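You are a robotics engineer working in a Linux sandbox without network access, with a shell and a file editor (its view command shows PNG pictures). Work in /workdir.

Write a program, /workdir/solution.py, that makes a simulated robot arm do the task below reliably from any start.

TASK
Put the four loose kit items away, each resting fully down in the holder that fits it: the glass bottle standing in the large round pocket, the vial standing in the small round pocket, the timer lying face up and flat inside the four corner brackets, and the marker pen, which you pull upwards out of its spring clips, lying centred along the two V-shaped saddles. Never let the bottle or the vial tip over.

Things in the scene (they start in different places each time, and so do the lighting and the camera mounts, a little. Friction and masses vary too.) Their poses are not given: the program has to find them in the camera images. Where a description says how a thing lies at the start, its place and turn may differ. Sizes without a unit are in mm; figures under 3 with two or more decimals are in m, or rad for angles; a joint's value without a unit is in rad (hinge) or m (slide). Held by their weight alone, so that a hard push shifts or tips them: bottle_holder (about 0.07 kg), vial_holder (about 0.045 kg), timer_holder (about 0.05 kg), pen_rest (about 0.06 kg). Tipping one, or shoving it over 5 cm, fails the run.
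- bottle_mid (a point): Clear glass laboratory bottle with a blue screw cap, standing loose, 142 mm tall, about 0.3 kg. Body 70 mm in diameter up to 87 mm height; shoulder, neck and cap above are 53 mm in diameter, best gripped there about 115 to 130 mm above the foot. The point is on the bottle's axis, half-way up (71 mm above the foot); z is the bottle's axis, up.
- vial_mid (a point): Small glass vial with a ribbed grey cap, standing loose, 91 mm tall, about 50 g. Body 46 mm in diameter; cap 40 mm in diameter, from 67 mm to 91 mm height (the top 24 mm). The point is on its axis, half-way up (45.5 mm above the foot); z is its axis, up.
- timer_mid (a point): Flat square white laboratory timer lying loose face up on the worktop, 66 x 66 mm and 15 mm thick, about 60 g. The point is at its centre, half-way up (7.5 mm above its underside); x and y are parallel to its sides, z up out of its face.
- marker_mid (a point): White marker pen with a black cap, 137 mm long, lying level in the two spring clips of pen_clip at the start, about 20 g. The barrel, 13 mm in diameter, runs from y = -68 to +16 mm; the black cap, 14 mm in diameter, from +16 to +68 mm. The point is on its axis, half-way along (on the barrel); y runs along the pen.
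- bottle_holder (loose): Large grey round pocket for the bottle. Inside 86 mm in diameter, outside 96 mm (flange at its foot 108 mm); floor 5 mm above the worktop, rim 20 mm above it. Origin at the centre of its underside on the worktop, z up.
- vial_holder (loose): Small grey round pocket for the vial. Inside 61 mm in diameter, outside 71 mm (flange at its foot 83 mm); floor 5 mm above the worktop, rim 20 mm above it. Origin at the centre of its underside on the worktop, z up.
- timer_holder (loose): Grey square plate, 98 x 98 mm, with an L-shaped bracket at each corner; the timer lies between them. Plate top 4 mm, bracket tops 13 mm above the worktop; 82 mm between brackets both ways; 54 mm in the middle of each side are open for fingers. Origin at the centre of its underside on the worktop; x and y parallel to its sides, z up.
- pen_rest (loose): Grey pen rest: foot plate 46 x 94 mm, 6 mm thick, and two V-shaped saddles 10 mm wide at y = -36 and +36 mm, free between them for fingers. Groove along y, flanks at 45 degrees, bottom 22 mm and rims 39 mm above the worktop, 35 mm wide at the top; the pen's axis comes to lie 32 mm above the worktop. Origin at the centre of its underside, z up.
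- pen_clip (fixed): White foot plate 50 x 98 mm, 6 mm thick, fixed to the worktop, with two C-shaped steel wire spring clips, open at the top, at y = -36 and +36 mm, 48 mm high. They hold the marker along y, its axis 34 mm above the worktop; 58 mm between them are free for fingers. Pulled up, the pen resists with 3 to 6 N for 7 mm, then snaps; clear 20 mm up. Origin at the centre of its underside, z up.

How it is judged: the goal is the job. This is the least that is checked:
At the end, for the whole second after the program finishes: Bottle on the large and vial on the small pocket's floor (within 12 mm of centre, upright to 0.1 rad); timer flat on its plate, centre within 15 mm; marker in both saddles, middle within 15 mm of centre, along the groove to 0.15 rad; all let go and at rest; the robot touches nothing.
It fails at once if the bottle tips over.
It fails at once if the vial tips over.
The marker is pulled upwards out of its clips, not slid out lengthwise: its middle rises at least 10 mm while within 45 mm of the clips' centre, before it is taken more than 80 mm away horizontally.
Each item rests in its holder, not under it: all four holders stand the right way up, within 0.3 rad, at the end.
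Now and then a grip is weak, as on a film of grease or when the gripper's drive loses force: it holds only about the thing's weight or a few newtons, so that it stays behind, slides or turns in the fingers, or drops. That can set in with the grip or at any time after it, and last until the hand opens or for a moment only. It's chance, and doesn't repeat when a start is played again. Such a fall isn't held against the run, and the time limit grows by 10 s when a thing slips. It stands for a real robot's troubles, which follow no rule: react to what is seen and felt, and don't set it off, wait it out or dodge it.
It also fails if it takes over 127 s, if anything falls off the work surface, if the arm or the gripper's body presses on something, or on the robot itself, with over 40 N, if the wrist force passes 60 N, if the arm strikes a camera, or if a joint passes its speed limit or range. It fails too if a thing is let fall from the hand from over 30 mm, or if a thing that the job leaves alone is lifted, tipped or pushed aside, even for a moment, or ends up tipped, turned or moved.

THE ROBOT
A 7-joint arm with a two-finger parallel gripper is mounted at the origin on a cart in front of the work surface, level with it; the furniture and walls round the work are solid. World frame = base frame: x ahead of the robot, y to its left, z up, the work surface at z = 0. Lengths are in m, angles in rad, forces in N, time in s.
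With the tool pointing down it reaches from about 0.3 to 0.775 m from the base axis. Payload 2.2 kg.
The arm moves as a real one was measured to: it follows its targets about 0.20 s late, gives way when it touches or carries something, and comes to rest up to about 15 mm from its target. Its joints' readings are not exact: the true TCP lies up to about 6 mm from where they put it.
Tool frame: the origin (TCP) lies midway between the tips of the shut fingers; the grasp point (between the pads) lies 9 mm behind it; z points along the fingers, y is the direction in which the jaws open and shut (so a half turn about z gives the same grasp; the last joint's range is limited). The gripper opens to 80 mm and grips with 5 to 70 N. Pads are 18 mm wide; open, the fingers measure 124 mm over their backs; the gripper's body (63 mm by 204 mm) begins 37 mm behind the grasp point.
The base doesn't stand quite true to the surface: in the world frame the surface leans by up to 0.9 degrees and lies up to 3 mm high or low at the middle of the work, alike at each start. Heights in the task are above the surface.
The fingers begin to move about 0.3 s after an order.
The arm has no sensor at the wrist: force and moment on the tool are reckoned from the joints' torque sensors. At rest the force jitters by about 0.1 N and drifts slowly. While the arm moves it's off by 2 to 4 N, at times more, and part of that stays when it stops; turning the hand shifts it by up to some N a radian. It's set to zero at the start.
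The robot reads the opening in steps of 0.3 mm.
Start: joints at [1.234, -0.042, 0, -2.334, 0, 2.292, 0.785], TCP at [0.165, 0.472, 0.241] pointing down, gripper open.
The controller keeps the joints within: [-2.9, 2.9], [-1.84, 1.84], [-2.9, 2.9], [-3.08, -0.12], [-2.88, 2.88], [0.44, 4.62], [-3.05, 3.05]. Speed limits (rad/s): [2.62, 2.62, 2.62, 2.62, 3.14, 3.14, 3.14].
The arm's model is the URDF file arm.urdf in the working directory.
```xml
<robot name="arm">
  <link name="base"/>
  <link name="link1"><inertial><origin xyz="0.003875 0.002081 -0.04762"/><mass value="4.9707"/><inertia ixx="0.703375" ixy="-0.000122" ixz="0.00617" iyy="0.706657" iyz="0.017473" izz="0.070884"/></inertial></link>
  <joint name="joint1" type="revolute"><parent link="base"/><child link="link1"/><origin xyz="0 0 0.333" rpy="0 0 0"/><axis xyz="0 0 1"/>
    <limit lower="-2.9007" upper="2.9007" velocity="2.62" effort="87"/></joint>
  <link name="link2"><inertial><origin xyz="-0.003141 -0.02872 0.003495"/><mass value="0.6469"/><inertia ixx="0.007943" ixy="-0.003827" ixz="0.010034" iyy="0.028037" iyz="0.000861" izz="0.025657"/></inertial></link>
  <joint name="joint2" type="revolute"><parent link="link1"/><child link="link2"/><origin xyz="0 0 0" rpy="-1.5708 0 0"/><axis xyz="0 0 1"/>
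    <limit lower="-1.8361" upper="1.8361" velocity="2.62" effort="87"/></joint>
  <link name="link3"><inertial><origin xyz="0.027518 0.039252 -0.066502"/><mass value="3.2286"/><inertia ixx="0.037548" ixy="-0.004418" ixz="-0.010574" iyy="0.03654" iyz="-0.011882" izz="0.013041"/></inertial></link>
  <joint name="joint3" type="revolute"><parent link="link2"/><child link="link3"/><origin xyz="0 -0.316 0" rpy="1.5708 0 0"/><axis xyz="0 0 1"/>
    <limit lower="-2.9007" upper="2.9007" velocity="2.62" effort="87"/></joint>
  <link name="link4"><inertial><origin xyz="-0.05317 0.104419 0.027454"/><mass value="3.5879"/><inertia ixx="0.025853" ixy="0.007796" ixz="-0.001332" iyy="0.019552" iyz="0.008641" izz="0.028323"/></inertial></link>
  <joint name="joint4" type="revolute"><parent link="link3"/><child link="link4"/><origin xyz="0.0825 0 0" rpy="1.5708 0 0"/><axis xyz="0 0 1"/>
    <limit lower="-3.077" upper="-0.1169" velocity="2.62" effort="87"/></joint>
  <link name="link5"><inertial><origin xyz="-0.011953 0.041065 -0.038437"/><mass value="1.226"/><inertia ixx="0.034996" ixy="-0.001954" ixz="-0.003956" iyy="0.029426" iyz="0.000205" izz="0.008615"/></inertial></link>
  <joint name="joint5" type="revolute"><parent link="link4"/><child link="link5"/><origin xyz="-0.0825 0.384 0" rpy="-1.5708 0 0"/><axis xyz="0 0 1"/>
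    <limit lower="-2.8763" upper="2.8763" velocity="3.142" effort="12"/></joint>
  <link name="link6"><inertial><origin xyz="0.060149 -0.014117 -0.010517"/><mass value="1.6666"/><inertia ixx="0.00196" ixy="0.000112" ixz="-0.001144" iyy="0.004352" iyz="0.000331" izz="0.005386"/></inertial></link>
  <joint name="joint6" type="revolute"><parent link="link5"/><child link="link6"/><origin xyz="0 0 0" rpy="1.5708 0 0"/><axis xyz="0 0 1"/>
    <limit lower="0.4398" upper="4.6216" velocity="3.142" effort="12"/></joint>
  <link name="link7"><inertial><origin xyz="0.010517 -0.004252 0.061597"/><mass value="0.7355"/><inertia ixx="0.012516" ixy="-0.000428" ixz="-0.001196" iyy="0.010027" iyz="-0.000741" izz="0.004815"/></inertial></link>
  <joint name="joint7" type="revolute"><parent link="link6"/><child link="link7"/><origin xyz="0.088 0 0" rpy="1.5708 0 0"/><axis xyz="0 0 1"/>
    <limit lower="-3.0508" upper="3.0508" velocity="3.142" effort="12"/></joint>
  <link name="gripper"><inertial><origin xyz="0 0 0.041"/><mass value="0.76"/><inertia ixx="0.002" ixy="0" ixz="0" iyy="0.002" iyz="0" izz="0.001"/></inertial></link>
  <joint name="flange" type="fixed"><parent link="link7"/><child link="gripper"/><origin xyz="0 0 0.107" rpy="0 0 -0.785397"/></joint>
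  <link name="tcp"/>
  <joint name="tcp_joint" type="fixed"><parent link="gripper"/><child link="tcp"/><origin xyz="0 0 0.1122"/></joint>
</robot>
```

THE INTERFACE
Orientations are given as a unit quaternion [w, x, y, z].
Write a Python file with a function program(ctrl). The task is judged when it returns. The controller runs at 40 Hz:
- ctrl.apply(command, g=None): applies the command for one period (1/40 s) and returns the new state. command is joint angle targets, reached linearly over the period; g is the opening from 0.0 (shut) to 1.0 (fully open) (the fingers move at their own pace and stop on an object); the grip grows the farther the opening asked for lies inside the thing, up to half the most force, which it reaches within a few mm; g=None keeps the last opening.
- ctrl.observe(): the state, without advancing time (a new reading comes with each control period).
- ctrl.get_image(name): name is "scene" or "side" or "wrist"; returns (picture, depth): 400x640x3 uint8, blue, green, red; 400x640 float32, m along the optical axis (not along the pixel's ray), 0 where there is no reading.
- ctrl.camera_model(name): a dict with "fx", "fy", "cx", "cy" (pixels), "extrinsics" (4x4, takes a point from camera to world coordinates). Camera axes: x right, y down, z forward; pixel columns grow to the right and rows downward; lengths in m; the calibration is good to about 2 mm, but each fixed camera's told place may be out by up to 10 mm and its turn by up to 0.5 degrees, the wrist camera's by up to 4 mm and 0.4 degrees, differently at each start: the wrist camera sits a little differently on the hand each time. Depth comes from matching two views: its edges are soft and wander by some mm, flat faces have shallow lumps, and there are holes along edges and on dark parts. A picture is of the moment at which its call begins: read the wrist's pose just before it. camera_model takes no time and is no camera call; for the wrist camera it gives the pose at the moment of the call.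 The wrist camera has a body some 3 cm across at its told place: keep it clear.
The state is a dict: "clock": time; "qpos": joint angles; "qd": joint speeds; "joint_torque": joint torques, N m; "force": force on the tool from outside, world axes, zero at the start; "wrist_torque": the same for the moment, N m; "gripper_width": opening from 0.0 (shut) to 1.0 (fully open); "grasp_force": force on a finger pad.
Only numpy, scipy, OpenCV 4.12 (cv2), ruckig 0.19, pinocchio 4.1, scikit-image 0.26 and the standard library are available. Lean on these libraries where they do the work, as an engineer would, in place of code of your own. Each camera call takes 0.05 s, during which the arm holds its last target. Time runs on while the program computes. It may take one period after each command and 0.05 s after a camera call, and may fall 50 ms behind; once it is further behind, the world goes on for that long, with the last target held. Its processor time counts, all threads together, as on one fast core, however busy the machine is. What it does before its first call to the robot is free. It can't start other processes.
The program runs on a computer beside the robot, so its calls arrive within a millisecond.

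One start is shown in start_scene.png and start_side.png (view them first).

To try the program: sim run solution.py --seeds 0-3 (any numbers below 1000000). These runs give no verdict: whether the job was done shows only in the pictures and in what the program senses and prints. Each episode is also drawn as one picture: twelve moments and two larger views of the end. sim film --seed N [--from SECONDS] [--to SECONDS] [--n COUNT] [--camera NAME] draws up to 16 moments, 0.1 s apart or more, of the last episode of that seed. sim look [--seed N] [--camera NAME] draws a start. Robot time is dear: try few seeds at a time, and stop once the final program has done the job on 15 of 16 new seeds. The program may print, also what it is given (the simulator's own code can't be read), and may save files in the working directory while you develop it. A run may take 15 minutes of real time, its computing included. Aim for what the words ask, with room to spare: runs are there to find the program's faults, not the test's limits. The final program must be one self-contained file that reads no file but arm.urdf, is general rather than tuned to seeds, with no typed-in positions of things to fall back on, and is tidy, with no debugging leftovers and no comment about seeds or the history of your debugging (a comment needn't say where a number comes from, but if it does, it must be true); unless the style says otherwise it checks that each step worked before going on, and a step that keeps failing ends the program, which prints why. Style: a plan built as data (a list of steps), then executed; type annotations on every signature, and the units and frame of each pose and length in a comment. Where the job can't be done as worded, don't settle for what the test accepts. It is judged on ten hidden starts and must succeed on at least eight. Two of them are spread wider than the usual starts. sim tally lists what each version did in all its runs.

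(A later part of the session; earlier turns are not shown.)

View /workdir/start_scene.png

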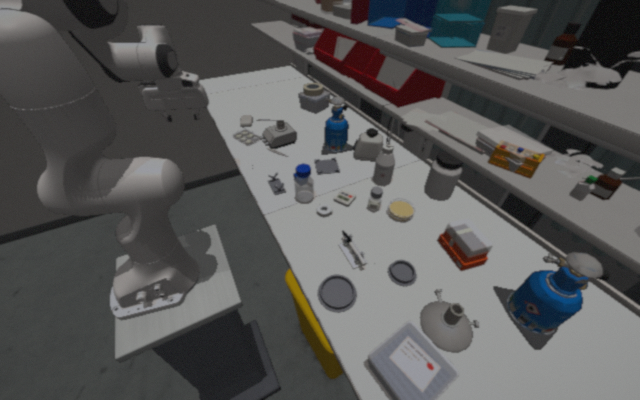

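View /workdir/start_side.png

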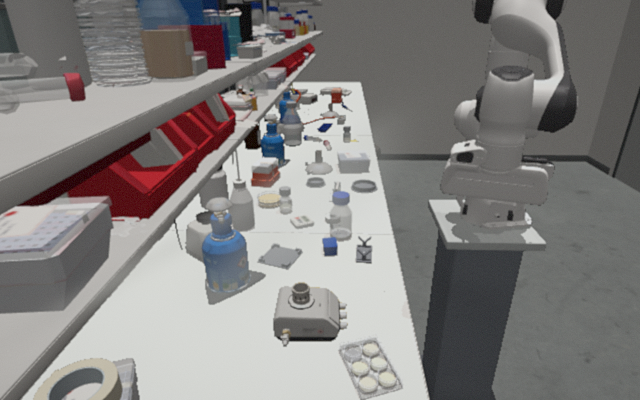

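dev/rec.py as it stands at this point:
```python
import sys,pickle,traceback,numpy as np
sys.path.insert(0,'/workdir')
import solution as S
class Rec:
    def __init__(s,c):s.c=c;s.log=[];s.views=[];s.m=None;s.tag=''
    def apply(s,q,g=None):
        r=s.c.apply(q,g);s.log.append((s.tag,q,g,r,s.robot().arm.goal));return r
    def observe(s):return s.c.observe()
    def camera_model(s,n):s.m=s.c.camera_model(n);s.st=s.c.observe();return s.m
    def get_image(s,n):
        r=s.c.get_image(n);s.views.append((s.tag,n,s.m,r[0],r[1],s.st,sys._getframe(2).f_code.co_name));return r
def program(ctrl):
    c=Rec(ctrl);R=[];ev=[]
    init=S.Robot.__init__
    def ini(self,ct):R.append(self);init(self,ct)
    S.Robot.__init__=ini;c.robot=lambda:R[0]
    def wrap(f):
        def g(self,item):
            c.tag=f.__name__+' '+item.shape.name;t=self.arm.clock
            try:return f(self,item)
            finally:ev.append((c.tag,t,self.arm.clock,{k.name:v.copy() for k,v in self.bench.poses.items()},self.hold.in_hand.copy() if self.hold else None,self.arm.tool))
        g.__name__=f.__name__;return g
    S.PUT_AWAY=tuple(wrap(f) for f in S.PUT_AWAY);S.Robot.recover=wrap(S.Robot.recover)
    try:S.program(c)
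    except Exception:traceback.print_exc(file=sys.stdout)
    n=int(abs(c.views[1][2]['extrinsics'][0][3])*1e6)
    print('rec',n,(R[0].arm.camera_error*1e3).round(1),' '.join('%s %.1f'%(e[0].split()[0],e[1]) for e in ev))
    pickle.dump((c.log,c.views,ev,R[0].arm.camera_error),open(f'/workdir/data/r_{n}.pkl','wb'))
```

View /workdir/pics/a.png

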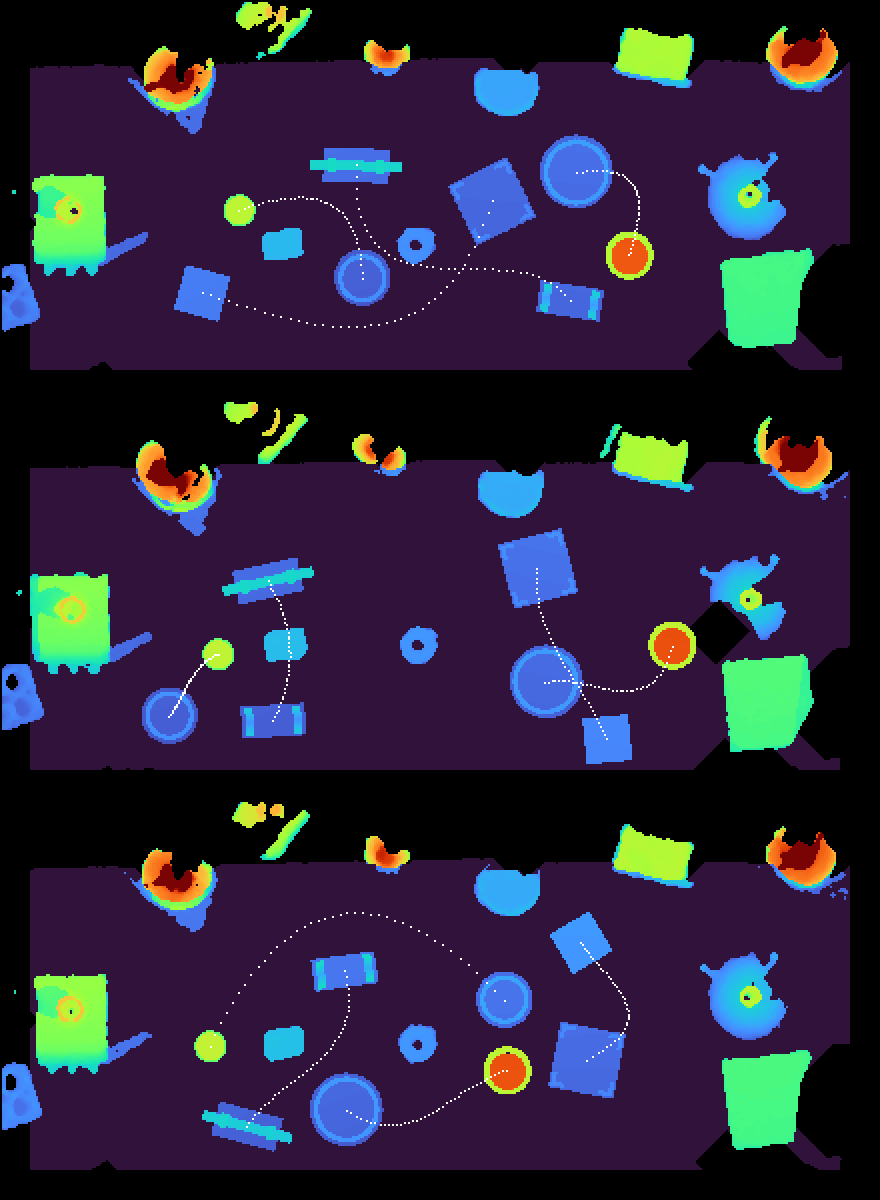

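```bash
cd /workdir; sim run dev/rec.py --seeds 1
```

```text
seed 1: stopped at 49.26 s: the program stopped with an error, or used up its computing time (49.26 s, 1.61 s of it while the program computed)
  peaks (forces smoothed over 0.04 s; joint_speed as a share of its limit): {'wrist_N': 11.87, 'joint_speed': 0.47}
  printed:
    Traceback (most recent call last):
      File "/workdir/dev/rec.py", line 28, in program
        pickle.dump((c.log,c.views,ev,R[0].arm.camera_error),open(f'/workdir/data/r_{n}.pkl','wb'))
        ~~~~~~~~~~~^^^^^^^^^^^^^^^^^^^^^^^^^^^^^^^^^^^^^^^^^^^^^^^^^^^^^^^^^^^^^^^^^^^^^^^^^^^^^^^^
    OSError: [Errno 27] File too large
     17.9 s: the vial is in its holder, 1.3 mm off centre, 0.2 mm high, 0.036 rad askew
     29.0 s: the timer is in its holder, 10.4 mm off centre, -0.1 mm high, 0.002 rad askew
     38.1 s: the bottle is in its holder, 0.4 mm off centre, 0.9 mm high, 0.007 rad askew
     49.3 s: the marker is in its holder, 0.3 mm off centre, -0.8 mm high, 0.007 rad askew
    All four items are put away.
    rec 196959 [ 0.3 -2.4 -0.2] locate 6.0 grip 9.6 lift 12.3 carry 12.9 seat 14.6 release 16.4 inspect 17.8 locate 17.9 grip 19.5 lift 21.4 carry 22.2 seat 25.5 release 27.7 inspect 28.9 locate 29.0 grip 30.8 lift 32.8 carry 33.5 seat 34.9 release 36.7 inspect 38.0 locate 38.1 grip 40.0 lift 42.2 carry 43.2 seat 45.8 release 47.8 inspect 49.1
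seed 1 drawn, picture: /workdir/pics/film_5_1.png
1 run
```

View /workdir/pics/film_5_1.png

```bash
cd /workdir; ls -la data; df -h . | tail -1
```

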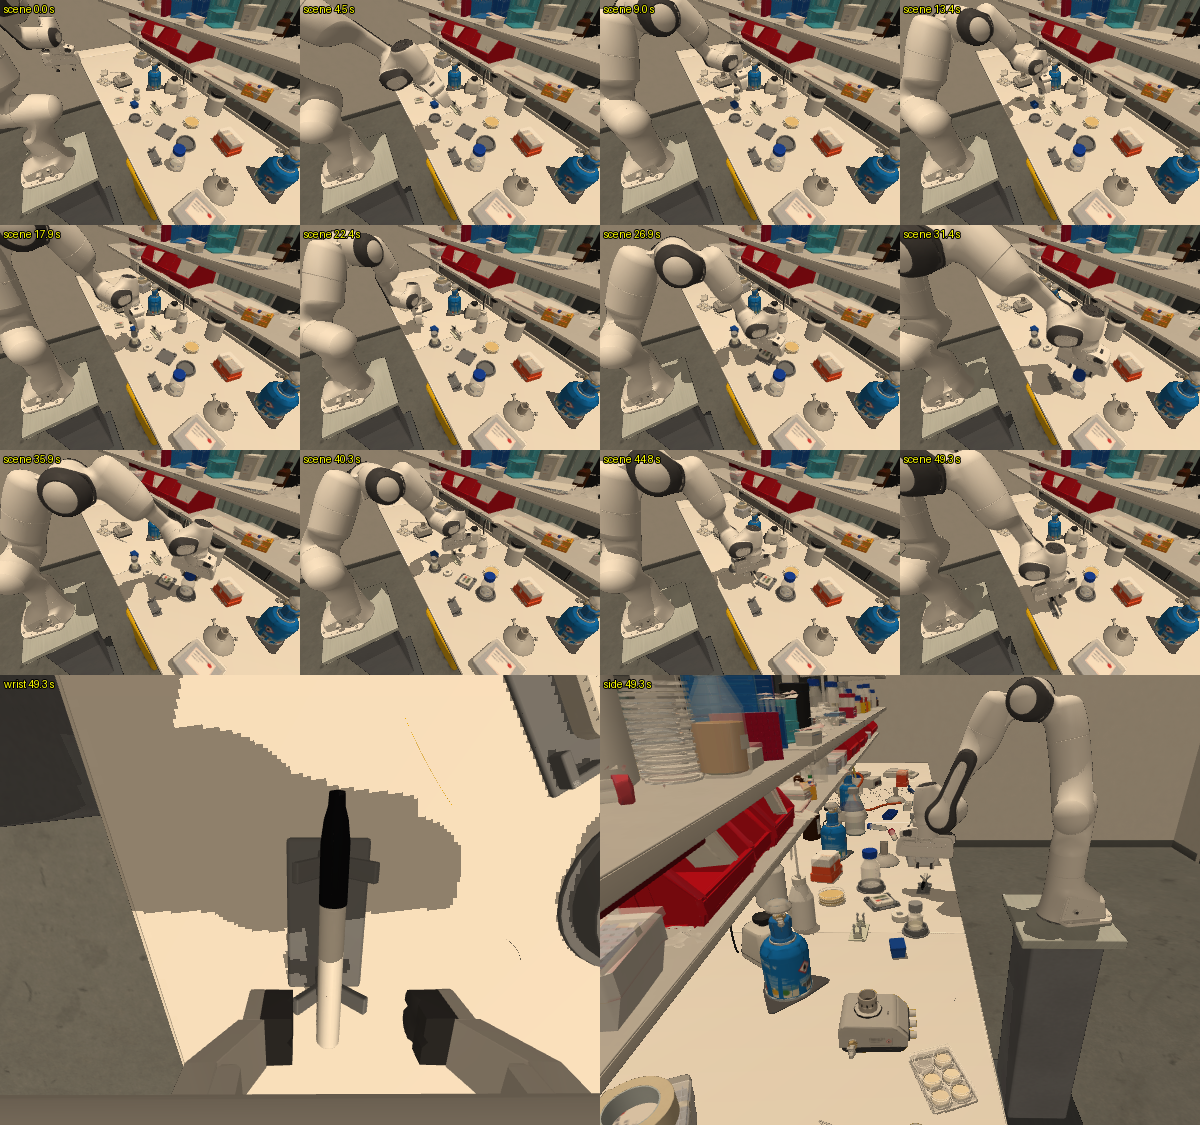

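```text
total 124400
drwxr-xr-x 2 agent agent     4096 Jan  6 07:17 .
drwxr-xr-x 5 agent agent     4096 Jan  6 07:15 ..
-rw-r--r-- 1 agent agent  5377645 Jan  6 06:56 p0_1799218615521633948.pkl
-rw-r--r-- 1 agent agent 18295901 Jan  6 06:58 p1_173054.pkl
-rw-r--r-- 1 agent agent 18295901 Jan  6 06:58 p1_183864.pkl
-rw-r--r-- 1 agent agent 18295901 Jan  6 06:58 p1_196959.pkl
-rw-r--r-- 1 agent agent 67108864 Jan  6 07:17 r_196959.pkl
/dev/vda        252G  2.0G   80G   3% /
```

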